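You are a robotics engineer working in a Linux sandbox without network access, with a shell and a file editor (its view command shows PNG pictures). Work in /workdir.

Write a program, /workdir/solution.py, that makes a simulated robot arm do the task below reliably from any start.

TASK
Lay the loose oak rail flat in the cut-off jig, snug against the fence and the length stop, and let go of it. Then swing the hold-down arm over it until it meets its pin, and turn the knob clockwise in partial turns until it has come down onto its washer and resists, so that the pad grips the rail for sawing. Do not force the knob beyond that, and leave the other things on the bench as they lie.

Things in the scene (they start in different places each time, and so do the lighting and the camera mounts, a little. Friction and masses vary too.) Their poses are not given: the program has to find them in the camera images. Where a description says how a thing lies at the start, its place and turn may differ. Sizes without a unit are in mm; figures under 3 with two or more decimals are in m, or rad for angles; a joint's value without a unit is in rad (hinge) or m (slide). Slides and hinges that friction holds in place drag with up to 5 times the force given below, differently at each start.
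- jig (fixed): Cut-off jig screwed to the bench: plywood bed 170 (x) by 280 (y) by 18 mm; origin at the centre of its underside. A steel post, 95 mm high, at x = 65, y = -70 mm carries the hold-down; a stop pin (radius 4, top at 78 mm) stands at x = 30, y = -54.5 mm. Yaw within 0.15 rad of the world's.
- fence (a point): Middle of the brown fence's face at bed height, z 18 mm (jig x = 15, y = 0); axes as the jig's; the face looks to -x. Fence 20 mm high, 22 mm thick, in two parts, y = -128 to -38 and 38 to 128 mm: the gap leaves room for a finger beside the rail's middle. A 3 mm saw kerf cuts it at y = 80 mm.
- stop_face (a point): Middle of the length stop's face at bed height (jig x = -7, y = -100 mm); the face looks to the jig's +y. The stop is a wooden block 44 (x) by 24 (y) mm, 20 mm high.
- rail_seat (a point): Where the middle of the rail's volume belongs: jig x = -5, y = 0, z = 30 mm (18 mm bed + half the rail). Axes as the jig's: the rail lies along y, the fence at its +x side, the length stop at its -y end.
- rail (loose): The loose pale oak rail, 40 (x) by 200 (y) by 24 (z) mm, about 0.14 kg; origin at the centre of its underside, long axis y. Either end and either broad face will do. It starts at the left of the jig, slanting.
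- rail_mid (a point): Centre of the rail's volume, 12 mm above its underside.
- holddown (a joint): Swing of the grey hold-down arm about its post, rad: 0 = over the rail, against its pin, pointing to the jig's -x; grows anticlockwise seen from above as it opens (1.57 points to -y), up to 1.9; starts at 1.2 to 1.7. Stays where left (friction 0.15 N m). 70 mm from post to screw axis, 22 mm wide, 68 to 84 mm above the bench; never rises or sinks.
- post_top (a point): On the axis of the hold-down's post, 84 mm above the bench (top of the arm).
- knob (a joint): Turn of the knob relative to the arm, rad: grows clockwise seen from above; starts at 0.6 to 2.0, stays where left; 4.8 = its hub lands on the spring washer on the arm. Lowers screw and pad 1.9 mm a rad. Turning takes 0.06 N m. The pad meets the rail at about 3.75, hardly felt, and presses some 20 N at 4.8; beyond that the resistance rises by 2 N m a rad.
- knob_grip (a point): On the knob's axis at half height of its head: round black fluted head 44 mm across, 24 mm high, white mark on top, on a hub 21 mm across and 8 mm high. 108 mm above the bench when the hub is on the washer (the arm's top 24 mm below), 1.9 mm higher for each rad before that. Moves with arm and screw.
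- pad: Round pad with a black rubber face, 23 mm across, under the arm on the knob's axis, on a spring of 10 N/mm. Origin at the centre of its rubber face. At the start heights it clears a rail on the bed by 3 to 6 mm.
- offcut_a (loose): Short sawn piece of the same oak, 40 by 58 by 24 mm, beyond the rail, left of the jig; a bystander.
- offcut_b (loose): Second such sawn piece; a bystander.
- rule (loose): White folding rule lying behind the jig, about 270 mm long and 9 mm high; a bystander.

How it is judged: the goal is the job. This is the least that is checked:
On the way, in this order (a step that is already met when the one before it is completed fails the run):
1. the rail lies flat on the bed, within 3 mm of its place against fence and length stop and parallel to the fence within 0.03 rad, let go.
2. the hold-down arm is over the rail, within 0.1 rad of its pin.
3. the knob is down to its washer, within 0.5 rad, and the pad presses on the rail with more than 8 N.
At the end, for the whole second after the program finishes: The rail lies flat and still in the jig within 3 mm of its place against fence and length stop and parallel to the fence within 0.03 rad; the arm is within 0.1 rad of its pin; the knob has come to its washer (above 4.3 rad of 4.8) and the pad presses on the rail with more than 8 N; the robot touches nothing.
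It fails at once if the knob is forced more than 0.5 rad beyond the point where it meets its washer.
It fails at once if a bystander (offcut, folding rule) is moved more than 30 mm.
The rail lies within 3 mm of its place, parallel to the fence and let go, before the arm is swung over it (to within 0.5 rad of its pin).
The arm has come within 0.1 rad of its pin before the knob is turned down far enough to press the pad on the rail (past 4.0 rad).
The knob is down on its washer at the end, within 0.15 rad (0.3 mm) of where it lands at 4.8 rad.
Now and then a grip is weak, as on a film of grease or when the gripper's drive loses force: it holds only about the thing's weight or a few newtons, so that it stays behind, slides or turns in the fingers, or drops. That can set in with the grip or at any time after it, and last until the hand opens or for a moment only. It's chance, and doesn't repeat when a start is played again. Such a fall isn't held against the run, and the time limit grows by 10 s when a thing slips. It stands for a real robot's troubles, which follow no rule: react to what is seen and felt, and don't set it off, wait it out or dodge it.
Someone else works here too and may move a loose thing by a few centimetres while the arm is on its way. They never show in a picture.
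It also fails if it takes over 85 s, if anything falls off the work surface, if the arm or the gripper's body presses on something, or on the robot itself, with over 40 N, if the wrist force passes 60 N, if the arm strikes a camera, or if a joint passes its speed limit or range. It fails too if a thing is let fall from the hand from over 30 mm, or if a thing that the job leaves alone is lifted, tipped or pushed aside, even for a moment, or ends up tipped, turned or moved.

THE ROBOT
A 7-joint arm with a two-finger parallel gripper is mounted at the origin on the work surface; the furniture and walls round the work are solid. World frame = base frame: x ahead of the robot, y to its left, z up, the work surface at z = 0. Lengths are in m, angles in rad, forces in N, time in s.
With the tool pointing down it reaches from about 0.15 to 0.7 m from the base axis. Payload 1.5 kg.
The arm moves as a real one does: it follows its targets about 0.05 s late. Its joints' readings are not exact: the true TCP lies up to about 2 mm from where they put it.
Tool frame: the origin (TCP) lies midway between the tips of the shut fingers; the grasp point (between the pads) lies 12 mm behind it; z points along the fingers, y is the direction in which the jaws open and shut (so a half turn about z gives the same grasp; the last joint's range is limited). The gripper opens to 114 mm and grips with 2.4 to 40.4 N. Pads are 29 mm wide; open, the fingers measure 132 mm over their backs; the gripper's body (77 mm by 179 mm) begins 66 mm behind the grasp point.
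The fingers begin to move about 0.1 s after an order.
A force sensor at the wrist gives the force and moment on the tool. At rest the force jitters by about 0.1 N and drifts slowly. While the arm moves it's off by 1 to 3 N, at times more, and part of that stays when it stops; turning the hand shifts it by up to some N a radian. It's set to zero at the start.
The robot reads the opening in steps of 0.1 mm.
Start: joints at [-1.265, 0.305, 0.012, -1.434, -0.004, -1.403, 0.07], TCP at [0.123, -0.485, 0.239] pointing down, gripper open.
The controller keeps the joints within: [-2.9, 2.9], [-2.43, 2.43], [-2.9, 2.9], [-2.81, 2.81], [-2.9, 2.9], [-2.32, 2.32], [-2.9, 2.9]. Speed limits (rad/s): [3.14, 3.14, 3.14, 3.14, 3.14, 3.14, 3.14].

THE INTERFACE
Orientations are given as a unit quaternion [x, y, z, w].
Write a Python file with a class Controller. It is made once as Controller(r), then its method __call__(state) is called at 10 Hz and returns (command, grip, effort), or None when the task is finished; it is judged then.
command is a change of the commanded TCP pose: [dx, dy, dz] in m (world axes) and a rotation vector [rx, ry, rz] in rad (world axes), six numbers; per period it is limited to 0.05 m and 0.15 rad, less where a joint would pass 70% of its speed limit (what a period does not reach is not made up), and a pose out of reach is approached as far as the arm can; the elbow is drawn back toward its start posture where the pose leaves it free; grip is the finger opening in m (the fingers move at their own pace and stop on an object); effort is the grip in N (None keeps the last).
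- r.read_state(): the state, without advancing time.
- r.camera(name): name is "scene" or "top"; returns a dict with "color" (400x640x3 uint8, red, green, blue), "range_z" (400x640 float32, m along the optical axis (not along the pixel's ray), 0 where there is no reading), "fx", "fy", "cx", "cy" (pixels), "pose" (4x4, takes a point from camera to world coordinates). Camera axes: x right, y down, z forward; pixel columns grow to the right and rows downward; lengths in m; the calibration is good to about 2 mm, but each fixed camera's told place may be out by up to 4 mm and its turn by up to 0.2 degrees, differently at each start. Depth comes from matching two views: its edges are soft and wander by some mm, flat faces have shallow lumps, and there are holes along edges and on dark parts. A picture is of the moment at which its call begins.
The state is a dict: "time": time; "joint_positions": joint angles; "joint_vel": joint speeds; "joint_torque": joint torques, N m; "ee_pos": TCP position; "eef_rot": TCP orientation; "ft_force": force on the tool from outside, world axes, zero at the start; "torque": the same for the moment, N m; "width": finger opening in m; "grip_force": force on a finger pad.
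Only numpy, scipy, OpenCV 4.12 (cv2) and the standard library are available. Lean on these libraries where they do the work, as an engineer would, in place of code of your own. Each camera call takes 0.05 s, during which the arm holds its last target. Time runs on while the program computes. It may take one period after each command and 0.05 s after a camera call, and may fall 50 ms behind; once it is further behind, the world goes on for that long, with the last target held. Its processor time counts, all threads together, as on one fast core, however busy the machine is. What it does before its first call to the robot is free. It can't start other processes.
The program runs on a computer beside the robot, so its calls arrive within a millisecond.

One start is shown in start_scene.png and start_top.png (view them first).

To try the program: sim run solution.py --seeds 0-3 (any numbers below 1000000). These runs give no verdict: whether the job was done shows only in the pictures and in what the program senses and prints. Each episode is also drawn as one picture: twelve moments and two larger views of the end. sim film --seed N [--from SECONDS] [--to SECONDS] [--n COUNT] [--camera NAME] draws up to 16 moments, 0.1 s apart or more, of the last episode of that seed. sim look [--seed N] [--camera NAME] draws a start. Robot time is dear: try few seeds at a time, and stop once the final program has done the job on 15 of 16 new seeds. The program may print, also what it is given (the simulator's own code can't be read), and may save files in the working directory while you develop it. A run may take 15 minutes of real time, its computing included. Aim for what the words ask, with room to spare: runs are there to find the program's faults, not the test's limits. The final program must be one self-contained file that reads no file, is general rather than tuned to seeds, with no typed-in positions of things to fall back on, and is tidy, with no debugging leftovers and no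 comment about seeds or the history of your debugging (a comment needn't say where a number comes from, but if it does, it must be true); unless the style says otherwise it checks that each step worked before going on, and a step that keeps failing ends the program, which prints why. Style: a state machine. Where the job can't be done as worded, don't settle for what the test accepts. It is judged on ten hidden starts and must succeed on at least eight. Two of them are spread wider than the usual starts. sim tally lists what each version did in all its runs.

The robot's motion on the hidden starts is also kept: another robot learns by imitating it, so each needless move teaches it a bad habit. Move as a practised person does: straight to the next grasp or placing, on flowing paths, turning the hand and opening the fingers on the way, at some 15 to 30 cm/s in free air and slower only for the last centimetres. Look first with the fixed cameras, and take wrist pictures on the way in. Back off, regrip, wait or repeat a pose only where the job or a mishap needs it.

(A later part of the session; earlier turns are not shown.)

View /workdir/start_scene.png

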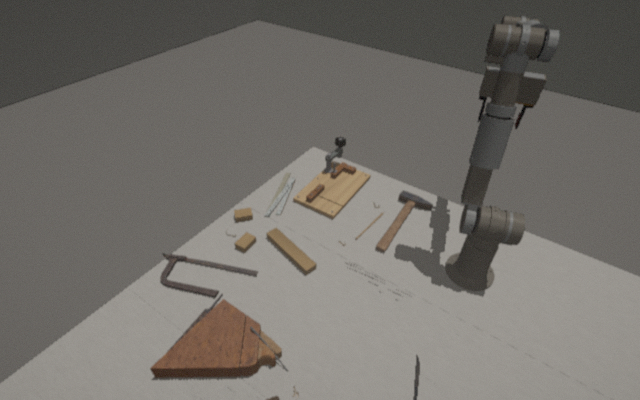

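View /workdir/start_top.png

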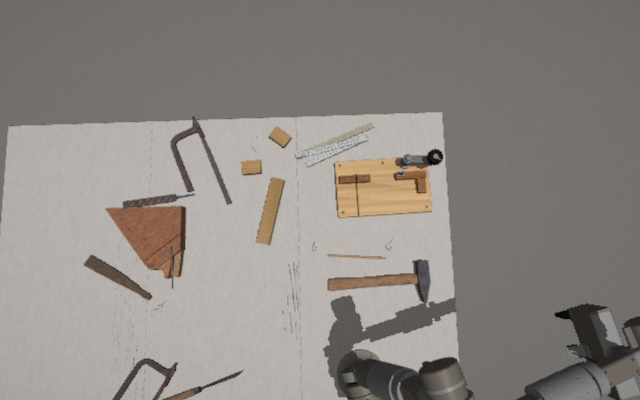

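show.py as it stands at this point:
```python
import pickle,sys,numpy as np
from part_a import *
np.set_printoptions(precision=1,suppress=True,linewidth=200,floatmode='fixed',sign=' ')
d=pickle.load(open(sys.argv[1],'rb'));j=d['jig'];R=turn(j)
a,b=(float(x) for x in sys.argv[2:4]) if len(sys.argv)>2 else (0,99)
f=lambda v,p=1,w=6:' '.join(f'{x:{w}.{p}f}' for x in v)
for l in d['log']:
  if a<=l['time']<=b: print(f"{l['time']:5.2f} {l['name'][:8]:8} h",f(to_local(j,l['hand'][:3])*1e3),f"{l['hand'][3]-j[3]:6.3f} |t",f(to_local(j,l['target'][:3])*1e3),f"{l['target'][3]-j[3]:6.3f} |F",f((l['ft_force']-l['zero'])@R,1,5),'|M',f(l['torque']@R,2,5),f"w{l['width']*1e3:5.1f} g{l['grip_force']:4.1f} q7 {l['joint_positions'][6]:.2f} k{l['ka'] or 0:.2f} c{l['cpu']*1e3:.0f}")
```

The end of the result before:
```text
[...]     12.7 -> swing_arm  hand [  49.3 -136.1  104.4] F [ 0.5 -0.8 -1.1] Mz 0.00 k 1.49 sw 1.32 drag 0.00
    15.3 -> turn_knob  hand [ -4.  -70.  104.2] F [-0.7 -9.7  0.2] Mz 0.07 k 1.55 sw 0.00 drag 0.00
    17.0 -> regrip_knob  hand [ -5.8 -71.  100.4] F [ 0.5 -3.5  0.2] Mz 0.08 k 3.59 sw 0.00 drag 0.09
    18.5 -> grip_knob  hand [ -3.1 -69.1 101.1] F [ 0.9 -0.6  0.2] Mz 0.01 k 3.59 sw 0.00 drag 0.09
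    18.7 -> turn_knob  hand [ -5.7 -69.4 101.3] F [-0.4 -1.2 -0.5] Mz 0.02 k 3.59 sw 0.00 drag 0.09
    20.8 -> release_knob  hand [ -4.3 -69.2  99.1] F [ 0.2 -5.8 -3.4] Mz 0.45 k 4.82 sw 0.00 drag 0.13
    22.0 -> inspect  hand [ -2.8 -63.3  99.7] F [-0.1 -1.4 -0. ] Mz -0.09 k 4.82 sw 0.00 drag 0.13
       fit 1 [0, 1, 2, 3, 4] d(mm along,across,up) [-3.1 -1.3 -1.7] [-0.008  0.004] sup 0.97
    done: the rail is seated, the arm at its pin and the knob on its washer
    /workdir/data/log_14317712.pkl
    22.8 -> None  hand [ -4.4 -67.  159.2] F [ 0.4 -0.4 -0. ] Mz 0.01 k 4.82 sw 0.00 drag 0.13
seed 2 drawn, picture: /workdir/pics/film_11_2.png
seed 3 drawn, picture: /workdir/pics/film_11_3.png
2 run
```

```bash
cd /workdir; python3 show.py data/log_14322802.pkl 3.4 9.8 | cut -c1-165; python3 show.py data/log_14322802.pkl 15.3 25 | cut -c1-165
```

View /workdir/pics/film_11_2.png

```text
 3.42 reach_ra h -114.6  143.9  155.9 -0.640 |t -102.6  183.5  148.6 -0.595 |F  -0.1  -0.0   0.6 |M -0.00 -0.03  0.02 w 75.0 g 0.0 q7 1.39 k1.51 c0
 3.52 reach_ra h -106.9  169.1  152.9 -0.618 |t  -95.2  207.1  141.8 -0.576 |F   0.8   1.2   0.9 |M -0.01 -0.00  0.00 w 75.0 g 0.0 q7 1.42 k1.51 c0
 3.62 reach_ra h  -99.2  195.1  148.2 -0.596 |t  -89.1  226.3  130.6 -0.560 |F  -0.8  -1.3   0.4 |M  0.02 -0.01  0.02 w 75.0 g 0.0 q7 1.44 k1.51 c1
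 3.72 reach_ra h  -93.8  218.0  139.2 -0.575 |t  -84.4  241.3  114.6 -0.548 |F   0.1  -0.9   0.9 |M -0.01 -0.01  0.01 w 75.0 g 0.0 q7 1.46 k1.51 c0
 3.82 reach_ra h  -88.4  235.4  125.7 -0.560 |t  -81.2  251.5   94.6 -0.540 |F  -0.1   0.6   1.2 |M  0.01 -0.03 -0.00 w 75.0 g 0.0 q7 1.47 k1.51 c0
 3.92 reach_ra h  -84.3  247.9  107.5 -0.550 |t  -77.4  255.3   87.3 -0.536 |F   0.2   0.9  -0.0 |M  0.03  0.01  0.00 w 75.0 g 0.0 q7 1.48 k1.51 c49
 4.12 reach_ra h  -79.6  252.6   93.7 -0.544 |t  -69.8  254.6   89.0 -0.535 |F  -0.2  -1.0   0.1 |M -0.01 -0.02 -0.00 w 75.0 g 0.0 q7 1.48 k1.51 c0
 4.22 reach_ra h  -74.3  254.0   89.4 -0.541 |t  -65.2  252.8   90.6 -0.536 |F  -0.0  -0.1  -1.3 |M  0.01 -0.01 -0.00 w 75.0 g 0.0 q7 1.47 k1.51 c0
 4.32 reach_ra h  -67.0  254.5   90.9 -0.539 |t  -64.1  252.4   81.8 -0.536 |F   0.7   0.2  -0.9 |M  0.03 -0.05 -0.00 w 75.0 g 0.0 q7 1.45 k1.51 c0
 4.42 reach_ra h  -62.2  251.5   88.0 -0.545 |t  -63.4  252.1   66.5 -0.536 |F  -1.1  -0.8  -1.2 |M  0.01  0.02  0.01 w 75.0 g 0.0 q7 1.44 k1.51 c0
 4.52 reach_ra h  -61.0  250.7   76.3 -0.547 |t  -63.0  251.9   46.9 -0.536 |F  -0.8  -0.2   0.8 |M -0.00 -0.02  0.00 w 75.0 g 0.0 q7 1.44 k1.51 c0
 4.62 reach_ra h  -61.1  252.8   58.3 -0.545 |t  -62.9  251.9   31.7 -0.536 |F   0.2  -1.0   0.8 |M  0.01 -0.02  0.00 w 75.0 g 0.0 q7 1.44 k1.51 c10
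 4.77 reach_ra h  -62.1  253.3   40.6 -0.539 |t  -62.9  251.9   20.9 -0.536 |F   0.9   0.2   0.3 |M -0.01  0.00  0.01 w 75.0 g 0.0 q7 1.43 k1.51 c0
 4.87 reach_ra h  -63.6  252.2   27.0 -0.538 |t  -62.9  251.9   13.1 -0.536 |F   0.3  -0.3  -1.0 |M -0.01 -0.02 -0.00 w 75.0 g 0.0 q7 1.43 k1.51 c0
 4.97 reach_ra h  -63.8  252.3   17.2 -0.538 |t  -62.9  251.9    7.6 -0.536 |F  -0.6  -0.7  -1.1 |M  0.02  0.00  0.01 w 75.0 g 0.0 q7 1.43 k1.51 c0
 5.07 reach_ra h  -63.2  252.9   10.5 -0.538 |t  -62.9  251.9    5.0 -0.536 |F   0.1  -0.4  -1.3 |M  0.00 -0.02  0.00 w 75.0 g 0.0 q7 1.43 k1.51 c0
 5.17 grip_rai h  -63.4  252.5    6.4 -0.539 |t  -62.9  251.9    5.0 -0.536 |F  -0.1  -0.6  -1.2 |M -0.02  0.00 -0.00 w 75.0 g 0.0 q7 1.42 k1.51 c0
 5.27 grip_rai h  -63.8  251.9    5.0 -0.539 |t  -62.9  251.9    5.0 -0.536 |F   0.2  -0.4  -0.8 |M -0.01 -0.02  0.00 w 75.0 g 0.0 q7 1.42 k1.51 c0
 5.37 grip_rai h  -64.7  251.1    4.6 -0.539 |t  -62.9  251.9    5.0 -0.536 |F  -0.2  -0.1  -1.0 |M -0.01 -0.02 -0.03 w 68.0 g 0.0 q7 1.41 k1.51 c0
 5.47 grip_rai h  -65.4  250.5    4.2 -0.539 |t  -62.9  251.9    5.0 -0.536 |F  -0.1  -0.4  -0.9 |M -0.01  0.01  0.01 w 57.2 g 0.0 q7 1.41 k1.51 c0
 5.57 grip_rai h  -65.0  250.7    4.5 -0.539 |t  -62.9  251.9    5.0 -0.536 |F  -0.2  -0.1  -0.7 |M  0.00  0.01 -0.00 w 46.0 g 0.0 q7 1.40 k1.51 c0
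 5.67 carry_ra h  -64.6  251.1    4.7 -0.539 |t  -62.9  251.9    8.3 -0.536 |F   0.1  -0.0  -0.2 |M  0.01 -0.01 -0.01 w 39.9 g35.0 q7 1.40 k1.51 c0
 5.77 carry_ra h  -64.7  251.3    5.4 -0.540 |t  -62.9  251.9   18.1 -0.536 |F   0.3  -0.3  -0.9 |M  0.01 -0.02  0.00 w 39.9 g35.0 q7 1.39 k1.51 c0
 5.87 carry_ra h  -65.8  250.7    9.2 -0.539 |t  -62.9  251.7   34.4 -0.537 |F  -0.3  -1.2  -2.3 |M  0.02  0.01  0.01 w 39.9 g35.0 q7 1.38 k1.51 c0
 5.97 carry_ra h  -66.2  249.7   22.5 -0.540 |t  -62.3  248.2   50.1 -0.557 |F  -0.9   0.4  -1.8 |M -0.01  0.01  0.00 w 39.9 g35.0 q7 1.37 k1.51 c0
 6.07 carry_ra h  -64.5  250.9   39.8 -0.546 |t  -61.0  239.8   58.4 -0.605 |F  -0.8   0.1  -0.4 |M  0.02 -0.04  0.00 w 39.9 g35.0 q7 1.37 k1.51 c13
 6.22 carry_ra h  -64.0  247.9   52.9 -0.583 |t  -58.9  226.4   60.0 -0.683 |F   0.0   1.2  -2.7 |M  0.13 -0.00  0.01 w 39.9 g35.0 q7 1.39 k1.51 c0
 6.32 carry_ra h  -60.8  235.5   60.0 -0.642 |t  -56.2  209.3   60.0 -0.782 |F  -0.2   0.6  -0.3 |M  0.01 -0.01  0.03 w 39.9 g35.0 q7 1.42 k1.51 c0
 6.42 carry_ra h  -57.3  221.3   61.0 -0.731 |t  -53.4  191.8   60.0 -0.883 |F  -0.1   0.3  -1.5 |M  0.05 -0.03 -0.01 w 39.9 g35.0 q7 1.46 k1.51 c0
 6.52 carry_ra h  -55.0  202.4   60.7 -0.832 |t  -50.6  174.3   60.0 -0.984 |F   1.1  -0.7  -1.4 |M -0.03 -0.02  0.00 w 39.9 g35.0 q7 1.52 k1.51 c0
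 6.62 carry_ra h  -52.1  184.5   60.7 -0.934 |t  -47.9  156.8   60.0 -1.085 |F   0.2  -1.7  -2.3 |M  0.01 -0.01  0.00 w 39.9 g35.0 q7 1.57 k1.51 c0
 6.72 carry_ra h  -49.2  167.1   60.8 -1.035 |t  -45.1  139.4   60.0 -1.186 |F   1.6   1.1  -2.9 |M  0.01 -0.01 -0.00 w 39.9 g35.0 q7 1.63 k1.51 c0
 6.82 carry_ra h  -46.3  149.6   60.8 -1.137 |t  -42.3  121.9   60.0 -1.287 |F   2.3   1.0  -0.6 |M -0.02 -0.02 -0.00 w 39.9 g35.0 q7 1.69 k1.51 c0
 6.92 carry_ra h  -43.5  132.1   60.8 -1.239 |t  -39.5  104.4   60.0 -1.388 |F   0.1  -0.5   0.3 |M -0.02  0.01 -0.00 w 39.9 g35.0 q7 1.74 k1.51 c0
 7.02 carry_ra h  -40.6  114.6   60.8 -1.341 |t  -36.6   85.8   60.0 -1.483 |F   1.0   0.4  -1.6 |M -0.01 -0.01  0.00 w 39.9 g35.0 q7 1.80 k1.51 c0
 7.12 carry_ra h  -37.8   97.0   60.8 -1.439 |t  -33.2   64.4   60.0 -1.545 |F   1.8   1.1  -0.8 |M  0.04 -0.01  0.00 w 39.9 g35.0 q7 1.85 k1.51 c0
 7.22 carry_ra h  -34.4   77.3   60.7 -1.517 |t  -30.3   46.2   60.0 -1.568 |F  -0.9  -0.1  -0.3 |M  0.04  0.02  0.01 w 39.9 g35.0 q7 1.88 k1.51 c11
 7.37 carry_ra h  -31.3   50.6   60.8 -1.569 |t  -28.1   34.1   59.3 -1.571 |F  -1.4  -2.4   0.4 |M -0.20 -0.00  0.01 w 39.9 g35.0 q7 1.87 k1.51 c0
 7.47 carry_ra h  -30.6   42.2   59.9 -1.565 |t  -23.5   25.0   51.1 -1.571 |F  -1.4   0.9  -0.4 |M  0.23  0.08 -0.01 w 39.9 g35.0 q7 1.85 k1.51 c0
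 7.57 carry_ra h  -25.3   29.1   57.8 -1.576 |t  -18.8   18.6   41.5 -1.571 |F  -0.6  -1.4   1.4 |M -0.08 -0.00  0.00 w 39.9 g35.0 q7 1.83 k1.51 c0
 7.67 carry_ra h  -18.3   17.9   49.5 -1.582 |t  -15.5   14.5   34.4 -1.571 |F   0.1  -2.3   0.4 |M -0.18 -0.04 -0.01 w 39.9 g35.0 q7 1.82 k1.51 c0
 7.77 carry_ra h  -15.6   13.5   39.9 -1.582 |t  -13.0   11.8   29.2 -1.571 |F  -2.0  -0.9  -0.6 |M -0.03  0.00 -0.01 w 39.9 g35.0 q7 1.81 k1.51 c0
 7.87 carry_ra h  -14.1   11.2   32.8 -1.579 |t  -11.4    9.9   25.7 -1.571 |F  -1.8  -1.3  -0.2 |M -0.01  0.01  0.00 w 39.9 g35.0 q7 1.80 k1.51 c0
 7.97 seat_rai h  -12.6    9.6   27.9 -1.577 |t   -8.9    7.4   24.9 -1.571 |F  -1.1  -1.3   0.0 |M -0.02 -0.00  0.01 w 39.9 g35.0 q7 1.79 k1.51 c0
 8.07 seat_rai h  -11.5    8.3   24.7 -1.575 |t   -6.4    5.2   24.2 -1.571 |F  -1.1  -0.5   0.1 |M -0.00 -0.05 -0.01 w 39.9 g35.0 q7 1.79 k1.51 c0
 8.17 seat_rai h  -11.7    6.2   23.6 -1.573 |t   -3.9    2.7   23.4 -1.571 |F  -1.6  -1.4  -0.0 |M -0.03  0.07  0.01 w 39.9 g35.0 q7 1.79 k1.51 c0
 8.27 seat_rai h   -7.6    4.8   23.2 -1.571 |t   -1.4    0.3   22.4 -1.571 |F  -1.4  -0.9  -0.4 |M -0.01 -0.02  0.00 w 39.9 g35.0 q7 1.78 k1.51 c0
 8.37 seat_rai h   -5.2    2.1   22.8 -1.573 |t    1.1   -2.2   22.9 -1.571 |F  -3.1  -1.1   3.3 |M  0.07  0.19 -0.01 w 39.9 g35.0 q7 1.78 k1.51 c0
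 8.47 seat_rai h   -5.0    1.0   22.4 -1.575 |t    2.2   -3.7   23.4 -1.571 |F  -5.8   1.2   3.1 |M  0.39  0.95 -0.06 w 39.9 g35.0 q7 1.77 k1.51 c0
 8.57 seat_rai h   -5.1   -1.0   22.0 -1.575 |t    0.1   -6.2   23.5 -1.571 |F  -7.7   1.2   2.3 |M  0.44  1.19 -0.04 w 39.9 g35.0 q7 1.77 k1.51 c0
 8.67 seat_rai h   -5.1   -2.4   21.8 -1.575 |t   -2.2   -8.7   23.7 -1.571 |F  -8.0   1.8   2.6 |M  0.46  1.30 -0.08 w 39.9 g35.0 q7 1.77 k1.51 c0
 8.77 seat_rai h   -5.1   -4.6   21.3 -1.574 |t   -3.7  -11.2   24.3 -1.571 |F  -6.5   1.3   3.4 |M  0.43  0.94 -0.09 w 39.9 g35.0 q7 1.77 k1.51 c0
 8.87 seat_rai h   -5.0   -5.2   21.3 -1.575 |t   -4.0  -13.7   24.2 -1.571 |F  -4.2   4.0   1.9 |M  0.69  0.60 -0.11 w 39.9 g35.0 q7 1.76 k1.51 c0
 8.97 seat_rai h   -5.0   -5.2   21.6 -1.574 |t   -4.1  -15.7   24.1 -1.571 |F  -3.6   5.9   1.6 |M  1.07  0.50 -0.15 w 39.9 g35.0 q7 1.76 k1.51 c1
 9.07 seat_rai h   -5.0   -5.2   21.8 -1.574 |t   -5.0  -13.0   24.8 -1.571 |F  -3.8   7.4   2.8 |M  1.24  0.55 -0.16 w 39.9 g35.0 q7 1.76 k1.51 c0
 9.17 seat_rai h   -5.0   -5.1   22.0 -1.574 |t   -5.0  -13.0   24.8 -1.571 |F  -3.0   6.2   0.6 |M  1.28  0.39 -0.19 w 39.9 g35.0 q7 1.76 k1.51 c0
 9.27 seat_rai h   -5.0   -5.1   22.0 -1.574 |t   -5.0  -13.0   24.8 -1.571 |F  -2.3   5.2  -0.6 |M  1.18  0.26 -0.15 w 39.9 g35.0 q7 1.76 k1.51 c0
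 9.37 reach_kn h   -2.7  -12.9   22.8 -1.573 |t   -5.0  -13.0   28.2 -1.571 |F  -1.0  -0.2   1.3 |M  0.03  0.00 -0.03 w 46.8 g 0.0 q7 1.76 k1.51 c1
 9.47 reach_kn h   -2.3  -15.1   25.1 -1.577 |t   -5.0  -13.0   38.3 -1.571 |F  -0.6  -0.8   0.9 |M -0.00 -0.01 -0.00 w 57.6 g 0.0 q7 1.76 k1.51 c0
 9.57 reach_kn h   -6.3  -14.7   31.5 -1.576 |t   -5.0  -13.0   55.1 -1.569 |F  -0.1  -1.2   0.2 |M  0.01  0.00  0.00 w 63.2 g 0.0 q7 1.76 k1.51 c0
 9.67 reach_kn h   -9.3  -14.9   45.1 -1.575 |t   -5.0  -13.0   71.0 -1.533 |F  -0.9  -0.6   0.8 |M -0.02  0.01  0.01 w 64.0 g 0.0 q7 1.76 k1.51 c0
 9.77 reach_kn h   -6.8  -14.1   62.7 -1.555 |t   -5.0  -13.0   82.2 -1.448 |F  -0.9  -1.6   0.5 |M -0.00 -0.01  0.01 w 64.0 g 0.0 q7 1.75 k1.51 c0
15.32 swing_ar h   -3.8  -76.5  104.4  0.035 |t   -4.7  -67.1  104.5  0.018 |F   0.6  -5.5  -4.8 |M -0.61 -0.21 -0.02 w 43.7 g30.0 q7 0.04 k1.51 c0
15.42 swing_ar h   -4.0  -74.8  104.4  0.011 |t   -4.6  -65.7  104.5 -0.007 |F   1.6  -5.9  -4.3 |M -0.71 -0.24 -0.04 w 43.7 g30.0 q7 0.06 k1.51 c0
15.52 swing_ar h   -4.1  -73.1  104.4 -0.014 |t   -4.4  -64.3  104.5 -0.031 |F   1.2  -5.8  -3.5 |M -0.67 -0.28 -0.01 w 43.7 g30.0 q7 0.09 k1.51 c0
15.62 swing_ar h   -4.1  -71.5  104.4 -0.037 |t   -4.3  -62.9  104.5 -0.054 |F   1.7  -6.0  -2.4 |M -0.66 -0.33 -0.01 w 43.7 g30.0 q7 0.12 k1.51 c0
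15.72 swing_ar h   -4.1  -70.2  104.4 -0.056 |t   -4.0  -61.5  104.5 -0.073 |F   1.7  -6.5  -2.9 |M -0.79 -0.32  0.01 w 43.7 g30.0 q7 0.14 k1.51 c0
15.82 swing_ar h   -4.1  -70.1  104.4 -0.070 |t   -3.8  -60.2  104.5 -0.074 |F   1.3  -7.3  -2.9 |M -1.02 -0.33  0.07 w 43.7 g30.0 q7 0.15 k1.51 c0
15.92 swing_ar h   -4.1  -70.1  104.4 -0.083 |t   -3.5  -58.8  104.5 -0.074 |F   1.3  -7.3  -3.3 |M -1.02 -0.31  0.08 w 43.7 g30.0 q7 0.17 k1.51 c1
16.02 turn_kno h   -4.1  -70.0  104.4 -0.084 |t   -5.0  -68.6  104.3 -0.129 |F   1.3  -8.8  -3.3 |M -1.16 -0.30  0.07 w 43.7 g30.0 q7 0.17 k1.59 c0
16.12 turn_kno h   -4.1  -70.3  104.3 -0.110 |t   -5.0  -68.6  104.1 -0.219 |F   0.6  -4.8  -2.9 |M -0.56 -0.28  0.09 w 43.7 g30.0 q7 0.19 k1.62 c0
16.22 turn_kno h   -4.2  -70.5  104.1 -0.177 |t   -5.0  -68.6  103.8 -0.354 |F   1.5  -4.7  -1.7 |M -0.64 -0.33  0.08 w 43.7 g30.0 q7 0.25 k1.69 c1
16.32 turn_kno h   -4.2  -70.6  103.9 -0.292 |t   -5.0  -68.6  103.6 -0.489 |F   2.0  -4.1  -1.7 |M -0.55 -0.40  0.10 w 43.7 g30.0 q7 0.36 k1.80 c0
16.42 turn_kno h   -4.3  -70.7  103.7 -0.425 |t   -5.0  -68.6  103.3 -0.624 |F   2.1  -4.6  -1.6 |M -0.59 -0.31  0.11 w 43.7 g30.0 q7 0.48 k1.93 c0
16.52 turn_kno h   -4.3  -70.8  103.4 -0.560 |t   -5.0  -68.6  103.1 -0.759 |F   1.6  -5.5  -1.5 |M -0.65 -0.31  0.10 w 43.7 g30.0 q7 0.60 k2.07 c0
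16.62 turn_kno h   -4.4  -70.9  103.2 -0.695 |t   -5.0  -68.6  102.8 -0.894 |F   1.1  -4.5  -2.2 |M -0.70 -0.27  0.09 w 43.7 g30.0 q7 0.73 k2.20 c0
16.72 turn_kno h   -4.5  -71.0  102.9 -0.830 |t   -5.0  -68.6  102.6 -1.029 |F   0.7  -5.5  -1.5 |M -0.71 -0.25  0.12 w 43.7 g30.0 q7 0.85 k2.34 c0
16.82 turn_kno h   -4.6  -71.1  102.6 -0.965 |t   -5.0  -68.6  102.3 -1.164 |F   0.5  -5.2  -0.9 |M -0.72 -0.22  0.09 w 43.7 g30.0 q7 0.98 k2.47 c0
16.92 turn_kno h   -4.8  -71.1  102.4 -1.100 |t   -5.0  -68.6  102.0 -1.299 |F   1.6  -5.6   0.2 |M -0.73 -0.18  0.10 w 43.7 g30.0 q7 1.10 k2.61 c0
17.02 turn_kno h   -4.9  -71.1  102.1 -1.235 |t   -5.0  -68.6  101.8 -1.434 |F   2.0  -4.7  -0.9 |M -0.72 -0.15  0.11 w 43.7 g30.0 q7 1.23 k2.74 c0
17.12 turn_kno h   -5.0  -71.2  101.8 -1.370 |t   -5.0  -68.6  101.5 -1.569 |F   0.7  -3.8  -1.3 |M -0.73 -0.10  0.09 w 43.7 g30.0 q7 1.35 k2.88 c0
17.22 turn_kno h   -5.2  -71.2  101.6 -1.505 |t   -5.0  -68.6  101.3 -1.704 |F   0.5  -4.4  -1.1 |M -0.72 -0.08  0.10 w 43.7 g30.0 q7 1.48 k3.01 c0
17.32 turn_kno h   -5.3  -71.1  101.3 -1.640 |t   -5.0  -68.6  101.0 -1.839 |F   1.0  -4.1   0.1 |M -0.70 -0.03  0.09 w 43.7 g30.0 q7 1.60 k3.15 c0
17.42 turn_kno h   -5.5  -71.1  101.1 -1.775 |t   -5.0  -68.6  100.8 -1.974 |F   0.5  -4.6  -0.5 |M -0.69  0.01  0.10 w 43.7 g30.0 q7 1.73 k3.28 c0
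17.52 turn_kno h   -5.6  -71.0  100.8 -1.911 |t   -5.0  -68.6  100.6 -2.061 |F   0.4  -4.7  -0.4 |M -0.67  0.03  0.10 w 43.7 g30.0 q7 1.85 k3.42 c0
17.62 turn_kno h   -5.7  -70.9  100.6 -2.019 |t   -5.0  -68.6  100.5 -2.105 |F   0.7  -5.2   0.8 |M -0.65  0.06  0.08 w 43.7 g30.0 q7 1.96 k3.53 c0
17.72 regrip_k h   -5.7  -70.9  100.5 -2.084 |t   -5.0  -68.6  100.5 -2.105 |F   0.2  -5.2  -1.1 |M -0.63  0.06  0.07 w 43.7 g30.0 q7 2.02 k3.61 c0
17.82 regrip_k h   -5.7  -70.9  100.3 -2.106 |t   -5.0  -68.6  100.5 -2.105 |F  -0.1  -5.2   5.6 |M -0.70  0.09  0.06 w 43.7 g30.0 q7 2.05 k3.61 c0
17.92 regrip_k h   -4.1  -62.5   98.7 -2.113 |t   -5.0  -68.6  100.5 -2.088 |F   0.3  -1.3  -0.3 |M  0.02 -0.05 -0.01 w 50.6 g 0.0 q7 2.06 k3.61 c0
18.02 regrip_k h   -5.6  -59.2   99.1 -2.095 |t   -5.0  -68.7  100.6 -2.041 |F  -0.9  -1.4   0.4 |M  0.03  0.06  0.01 w 60.8 g 0.0 q7 2.06 k3.61 c0
18.12 regrip_k h   -4.5  -62.3   99.9 -2.066 |t   -5.0  -68.8  100.6 -1.960 |F   0.3  -0.4  -0.1 |M -0.01 -0.01  0.00 w 63.6 g 0.0 q7 2.03 k3.61 c0
18.22 regrip_k h   -4.3  -64.0  100.2 -2.005 |t   -5.0  -68.9  100.7 -1.848 |F   0.5  -1.1  -0.1 |M  0.00 -0.01 -0.01 w 64.0 g 0.0 q7 1.98 k3.61 c0
18.32 regrip_k h   -4.3  -65.0  100.3 -1.909 |t   -5.0  -69.1  100.8 -1.716 |F   0.8  -0.5   0.3 |M -0.02  0.03  0.01 w 64.0 g 0.0 q7 1.90 k3.61 c0
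18.42 regrip_k h   -4.3  -65.5  100.4 -1.787 |t   -5.0  -69.3  100.9 -1.583 |F  -0.2  -0.7  -0.2 |M -0.03  0.00 -0.02 w 64.0 g 0.0 q7 1.80 k3.61 c0
18.52 regrip_k h   -4.3  -65.7  100.5 -1.654 |t   -5.0  -69.4  101.0 -1.451 |F   0.6   0.7  -1.6 |M -0.00 -0.01 -0.01 w 64.0 g 0.0 q7 1.68 k3.61 c0
18.62 regrip_k h   -4.3  -65.9  100.6 -1.519 |t   -5.0  -69.6  101.0 -1.321 |F  -0.6  -1.0  -0.2 |M -0.01 -0.00  0.00 w 64.0 g 0.0 q7 1.56 k3.61 c0
18.72 regrip_k h   -4.3  -66.1  100.8 -1.384 |t   -5.0  -69.7  101.1 -1.217 |F   0.4  -0.3  -0.2 |M  0.00 -0.01 -0.01 w 64.0 g 0.0 q7 1.44 k3.61 c0
18.82 regrip_k h   -4.3  -66.3  100.9 -1.267 |t   -5.0  -69.8  101.2 -1.142 |F   0.2  -0.2   0.0 |M -0.02 -0.01  0.00 w 64.0 g 0.0 q7 1.34 k3.61 c0
18.92 regrip_k h   -4.3  -66.4  100.9 -1.179 |t   -5.0  -69.9  101.2 -1.088 |F  -0.1  -0.6  -0.4 |M -0.01 -0.02 -0.01 w 64.0 g 0.0 q7 1.26 k3.61 c1
19.02 regrip_k h   -4.3  -66.5  101.0 -1.115 |t   -5.0  -69.9  101.2 -1.049 |F  -0.0  -0.6  -0.7 |M  0.01 -0.01  0.00 w 64.0 g 0.0 q7 1.20 k3.61 c0
19.12 regrip_k h   -4.3  -66.6  101.0 -1.069 |t   -5.0  -70.0  101.2 -1.020 |F   0.2  -0.9   0.1 |M -0.02  0.01  0.00 w 64.0 g 0.0 q7 1.16 k3.61 c0
19.22 regrip_k h   -4.3  -66.7  101.0 -1.036 |t   -5.0  -70.0  101.3 -1.008 |F  -0.1  -0.8  -0.1 |M -0.03  0.00  0.01 w 64.0 g 0.0 q7 1.13 k3.61 c0
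19.32 grip_kno h   -4.2  -67.1  101.2 -1.016 |t   -5.0  -70.0  101.3 -1.008 |F   0.1  -0.7  -0.1 |M -0.01 -0.01  0.01 w 57.0 g 0.0 q7 1.12 k3.61 c0
19.42 grip_kno h   -5.5  -67.8  101.3 -1.011 |t   -5.0  -70.0  101.3 -1.008 |F  -0.5  -2.1  -0.5 |M -0.15  0.05  0.01 w 46.2 g 0.1 q7 1.11 k3.61 c0
19.52 turn_kno h   -6.5  -68.2  101.3 -1.010 |t   -5.0  -68.6  101.2 -1.055 |F  -1.7  -1.3   0.6 |M -0.16  0.35  0.01 w 43.7 g30.0 q7 1.11 k3.61 c0
19.62 turn_kno h   -6.5  -68.1  101.3 -1.034 |t   -5.0  -68.6  101.0 -1.145 |F  -2.0  -2.8  -1.3 |M -0.32  0.36  0.06 w 43.7 g30.0 q7 1.14 k3.64 c0
19.72 turn_kno h   -6.4  -68.0  101.2 -1.104 |t   -5.0  -68.6  100.8 -1.280 |F  -0.1  -3.5  -7.6 |M -0.37  0.04  0.11 w 43.7 g30.0 q7 1.20 k3.71 c0
19.82 turn_kno h   -6.2  -67.9  100.9 -1.218 |t   -5.0  -68.6  100.5 -1.415 |F   1.1  -2.4  -3.9 |M -0.29  0.02  0.10 w 43.7 g30.0 q7 1.30 k3.82 c0
19.92 turn_kno h   -5.9  -67.8  100.7 -1.352 |t   -5.0  -68.6  100.3 -1.536 |F   0.2  -1.9  -5.0 |M -0.29  0.02  0.12 w 43.7 g30.0 q7 1.43 k3.95 c0
20.02 turn_kno h   -5.6  -67.7  100.5 -1.479 |t   -5.0  -68.6  100.2 -1.597 |F   1.4  -3.1  -4.2 |M -0.29 -0.03  0.11 w 43.6 g30.0 q7 1.54 k4.08 c0
20.12 turn_kno h   -5.4  -67.7  100.3 -1.567 |t   -5.0  -68.6  100.1 -1.627 |F   2.3  -2.1  -5.0 |M -0.28 -0.07  0.11 w 43.6 g30.0 q7 1.62 k4.17 c0
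20.22 regrip_k h   -5.2  -67.6  100.2 -1.612 |t   -5.0  -68.6  100.1 -1.627 |F   2.3  -2.1  -5.6 |M -0.26 -0.08  0.11 w 43.6 g30.0 q7 1.67 k4.23 c1
20.32 regrip_k h   -5.2  -67.6  100.2 -1.628 |t   -5.0  -68.6  100.1 -1.627 |F   2.2  -2.5  -6.0 |M -0.30 -0.11  0.12 w 43.6 g30.0 q7 1.68 k4.23 c0
20.42 regrip_k h   -6.5  -65.7  101.3 -1.631 |t   -5.0  -68.6  100.1 -1.610 |F  -0.9  -0.9  -0.1 |M -0.01  0.05  0.05 w 50.6 g 0.0 q7 1.69 k4.23 c0
20.52 regrip_k h   -5.4  -63.9  101.2 -1.621 |t   -5.0  -68.7  100.1 -1.560 |F  -0.6  -0.8  -0.9 |M -0.01 -0.00  0.02 w 60.8 g 0.0 q7 1.69 k4.23 c0
20.62 regrip_k h   -4.5  -63.2  100.6 -1.588 |t   -5.0  -68.8  100.1 -1.477 |F  -0.1  -0.2  -0.5 |M -0.01  0.01  0.01 w 63.6 g 0.0 q7 1.66 k4.23 c0
20.72 regrip_k h   -3.4  -63.8  100.0 -1.521 |t   -5.0  -69.0  100.1 -1.360 |F   0.1  -0.1  -0.5 |M  0.01 -0.00 -0.00 w 64.0 g 0.0 q7 1.60 k4.23 c1
20.82 regrip_k h   -2.1  -63.9   99.8 -1.420 |t   -5.0  -69.2  100.1 -1.225 |F  -0.8  -0.4   0.3 |M  0.02 -0.01  0.01 w 64.0 g 0.0 q7 1.51 k4.23 c0
20.92 regrip_k h   -1.6  -64.1   99.7 -1.294 |t   -5.0  -69.4  100.1 -1.089 |F   0.1  -0.7   0.5 |M -0.00 -0.01 -0.01 w 64.0 g 0.0 q7 1.40 k4.23 c0
21.02 regrip_k h   -1.6  -64.3   99.6 -1.158 |t   -5.0  -69.5  100.1 -0.955 |F   0.5   0.4   0.5 |M  0.02 -0.01 -0.01 w 64.0 g 0.0 q7 1.27 k4.23 c0
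21.12 regrip_k h   -1.6  -64.5   99.6 -1.020 |t   -5.0  -69.7  100.1 -0.846 |F  -0.5  -0.7   0.4 |M -0.00  0.00  0.01 w 64.0 g 0.0 q7 1.15 k4.23 c0
21.22 regrip_k h   -1.6  -64.8   99.6 -0.897 |t   -5.0  -69.8  100.1 -0.767 |F  -1.3   0.3   0.0 |M -0.00 -0.00  0.01 w 64.0 g 0.0 q7 1.03 k4.23 c1
21.32 regrip_k h   -1.6  -65.1   99.6 -0.804 |t   -5.0  -69.9  100.1 -0.710 |F  -0.6   0.2   0.3 |M -0.01 -0.00 -0.01 w 64.0 g 0.0 q7 0.95 k4.23 c1
21.42 regrip_k h   -1.6  -65.4   99.6 -0.736 |t   -5.0  -69.9  100.1 -0.670 |F  -0.1  -0.5  -0.1 |M  0.00 -0.01  0.01 w 64.0 g 0.0 q7 0.89 k4.23 c0
21.52 regrip_k h   -1.6  -65.5   99.6 -0.688 |t   -5.0  -70.0  100.1 -0.641 |F   0.3  -0.6  -0.3 |M -0.02 -0.00 -0.00 w 64.0 g 0.0 q7 0.84 k4.23 c0
21.62 regrip_k h   -1.6  -65.5   99.6 -0.654 |t   -5.0  -70.0  100.1 -0.627 |F  -0.4  -0.7  -0.3 |M  0.01 -0.02 -0.00 w 64.0 g 0.0 q7 0.81 k4.23 c0
21.72 grip_kno h   -2.1  -65.9   99.7 -0.634 |t   -5.0  -70.0  100.1 -0.627 |F  -0.6  -1.1   0.5 |M -0.00 -0.00 -0.00 w 57.0 g 0.0 q7 0.79 k4.23 c0
21.82 grip_kno h   -5.4  -68.8   99.8 -0.630 |t   -5.0  -70.0  100.1 -0.627 |F  -0.8  -3.1   0.1 |M -0.29  0.28 -0.00 w 46.2 g 1.0 q7 0.78 k4.23 c0
21.92 turn_kno h   -6.0  -69.8   99.8 -0.638 |t   -5.0  -68.6   99.7 -0.683 |F  -1.4  -2.6   0.3 |M -0.37  0.33 -0.01 w 43.7 g30.0 q7 0.79 k4.23 c0
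22.02 turn_kno h   -6.0  -69.9   99.8 -0.660 |t   -5.0  -68.6   99.5 -0.773 |F  -0.2  -2.0  -0.8 |M -0.11  0.19  0.10 w 43.7 g30.0 q7 0.80 k4.25 c0
22.12 turn_kno h   -6.0  -69.7   99.7 -0.727 |t   -5.0  -68.6   99.3 -0.908 |F   0.3  -3.0  -6.6 |M -0.35 -0.04  0.12 w 43.7 g30.0 q7 0.87 k4.32 c0
22.22 turn_kno h   -5.9  -69.7   99.5 -0.841 |t   -5.0  -68.6   99.1 -0.978 |F   1.2  -2.5  -4.6 |M -0.33  0.01  0.13 w 43.7 g30.0 q7 0.97 k4.43 c0
22.32 turn_kno h   -5.9  -69.6   99.3 -0.939 |t   -5.0  -68.6   99.1 -1.013 |F   1.2  -2.4  -5.3 |M -0.34 -0.03  0.13 w 43.7 g30.0 q7 1.06 k4.53 c0
22.42 turn_kno h   -5.9  -69.6   99.2 -0.991 |t   -5.0  -68.6   99.0 -1.033 |F   1.2  -2.7  -5.2 |M -0.33 -0.04  0.14 w 43.7 g30.0 q7 1.11 k4.58 c0
22.52 turn_kno h   -5.8  -69.5   99.2 -1.021 |t   -5.0  -68.6   99.0 -1.053 |F   0.8  -2.5  -6.0 |M -0.35  0.04  0.13 w 43.7 g30.0 q7 1.13 k4.61 c0
22.62 turn_kno h   -5.8  -69.5   99.1 -1.044 |t   -5.0  -68.6   99.0 -1.073 |F   0.8  -3.6  -5.7 |M -0.48  0.02  0.14 w 43.7 g30.0 q7 1.16 k4.64 c0
22.72 turn_kno h   -5.7  -69.4   99.1 -1.067 |t   -5.0  -68.6   98.9 -1.093 |F   0.5  -3.4  -5.9 |M -0.57  0.01  0.13 w 43.7 g30.0 q7 1.18 k4.66 c0
22.82 turn_kno h   -5.7  -69.4   99.1 -1.089 |t   -5.0  -68.6   98.9 -1.113 |F   0.7  -3.6  -6.0 |M -0.57 -0.02  0.12 w 43.7 g30.0 q7 1.19 k4.68 c0
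22.92 turn_kno h   -5.7  -69.4   99.0 -1.110 |t   -5.0  -68.6   98.9 -1.133 |F   0.5  -3.9  -6.4 |M -0.57 -0.00  0.14 w 43.7 g30.0 q7 1.21 k4.70 c0
23.02 turn_kno h   -5.7  -69.3   99.0 -1.130 |t   -5.0  -68.6   98.8 -1.153 |F   0.3  -4.9  -6.3 |M -0.78 -0.03  0.14 w 43.7 g30.0 q7 1.23 k4.72 c0
23.12 turn_kno h   -5.6  -69.2   99.0 -1.150 |t   -5.0  -68.6   98.8 -1.173 |F   0.3  -6.0  -6.7 |M -0.94 -0.05  0.14 w 43.7 g30.0 q7 1.25 k4.74 c0
23.22 turn_kno h   -5.6  -69.2   98.9 -1.169 |t   -5.0  -68.6   98.7 -1.193 |F   0.8  -6.0  -6.8 |M -1.03 -0.02  0.13 w 43.7 g30.0 q7 1.27 k4.76 c0
23.32 turn_kno h   -5.6  -69.2   98.9 -1.189 |t   -5.0  -68.6   98.7 -1.213 |F   0.4  -6.1  -6.7 |M -1.02 -0.02  0.14 w 43.7 g30.0 q7 1.29 k4.78 c1
23.42 release_ h   -5.6  -69.2   98.9 -1.198 |t   -5.0  -68.6   98.7 -1.192 |F   0.3  -6.1  -6.7 |M -1.02 -0.03  0.47 w 43.7 g30.0 q7 1.30 k4.79 c0
23.52 release_ h   -5.6  -69.2   98.9 -1.199 |t   -5.0  -68.6   98.7 -1.194 |F   0.1  -6.5  -6.4 |M -1.08 -0.01  0.45 w 43.7 g30.0 q7 1.30 k4.79 c0
23.62 release_ h   -5.6  -69.2   98.9 -1.197 |t   -5.0  -68.6   98.7 -1.193 |F   0.0  -6.5  -5.6 |M -1.08  0.05  0.30 w 43.7 g30.0 q7 1.30 k4.79 c0
23.72 release_ h   -5.6  -69.2   98.8 -1.196 |t   -5.0  -68.6   98.7 -1.193 |F  -0.2  -6.6  -5.3 |M -1.07  0.07  0.28 w 43.7 g30.0 q7 1.30 k4.79 c0
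23.82 release_ h   -5.6  -69.2   98.8 -1.196 |t   -5.0  -68.6   98.7 -1.192 |F  -0.4  -6.6  -4.8 |M -1.08  0.11  0.27 w 43.7 g30.0 q7 1.30 k4.79 c0
23.92 release_ h   -5.6  -69.2   98.8 -1.196 |t   -5.0  -68.6   98.7 -1.192 |F  -0.7  -6.6  -4.2 |M -1.10  0.15  0.26 w 43.7 g30.0 q7 1.30 k4.79 c0
24.02 release_ h   -5.6  -69.2   98.8 -1.195 |t   -5.0  -68.6   98.7 -1.192 |F  -0.8  -6.5  -3.7 |M -1.06  0.19  0.25 w 43.7 g30.0 q7 1.30 k4.79 c0
24.12 release_ h   -5.6  -69.2   98.8 -1.195 |t   -5.0  -68.6   98.7 -1.192 |F  -1.0  -6.4  -3.2 |M -1.06  0.20  0.25 w 43.7 g30.0 q7 1.30 k4.79 c0
24.22 release_ h   -5.5  -69.2   98.8 -1.195 |t   -5.0  -68.6   98.7 -1.192 |F  -1.2  -6.3  -2.6 |M -1.07  0.24  0.25 w 43.7 g30.0 q7 1.30 k4.79 c0
24.32 release_ h   -5.5  -69.2   98.8 -1.195 |t   -5.0  -68.6   98.7 -1.192 |F  -1.4  -6.4  -2.2 |M -1.05  0.27  0.25 w 43.7 g30.0 q7 1.30 k4.79 c0
24.42 release_ h   -5.5  -69.2   98.8 -1.195 |t   -5.0  -68.6   98.7 -1.192 |F  -1.6  -6.4  -1.7 |M -1.06  0.32  0.25 w 43.7 g30.0 q7 1.30 k4.79 c0
24.52 release_ h   -5.5  -69.2   98.8 -1.195 |t   -5.0  -68.6   98.7 -1.192 |F  -1.7  -6.3  -1.3 |M -1.03  0.35  0.24 w 43.7 g30.0 q7 1.30 k4.79 c0
24.62 inspect  h   -4.2  -63.6   98.6 -1.199 |t   -5.0  -68.6  101.6 -1.192 |F  -0.0  -2.4  -0.9 |M -0.20  0.04  0.00 w 50.6 g 0.2 q7 1.31 k4.79 c0
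24.72 inspect  h   -4.1  -55.0   99.0 -1.196 |t   -5.0  -68.6  109.8 -1.192 |F  -0.7   2.4  -1.2 |M  0.35  0.03  0.02 w 60.8 g 0.0 q7 1.31 k4.79 c0
24.82 inspect  h   -3.0  -59.6  104.7 -1.192 |t   -5.0  -68.6  123.6 -1.192 |F  -0.3  -0.2  -0.8 |M -0.04 -0.03 -0.00 w 63.6 g 0.0 q7 1.31 k4.79 c0
24.92 inspect  h   -3.9  -63.7  116.4 -1.197 |t   -5.0  -68.6  136.4 -1.192 |F  -0.2  -1.2  -1.0 |M -0.10 -0.02  0.01 w 64.0 g 0.0 q7 1.31 k4.79 c0
```

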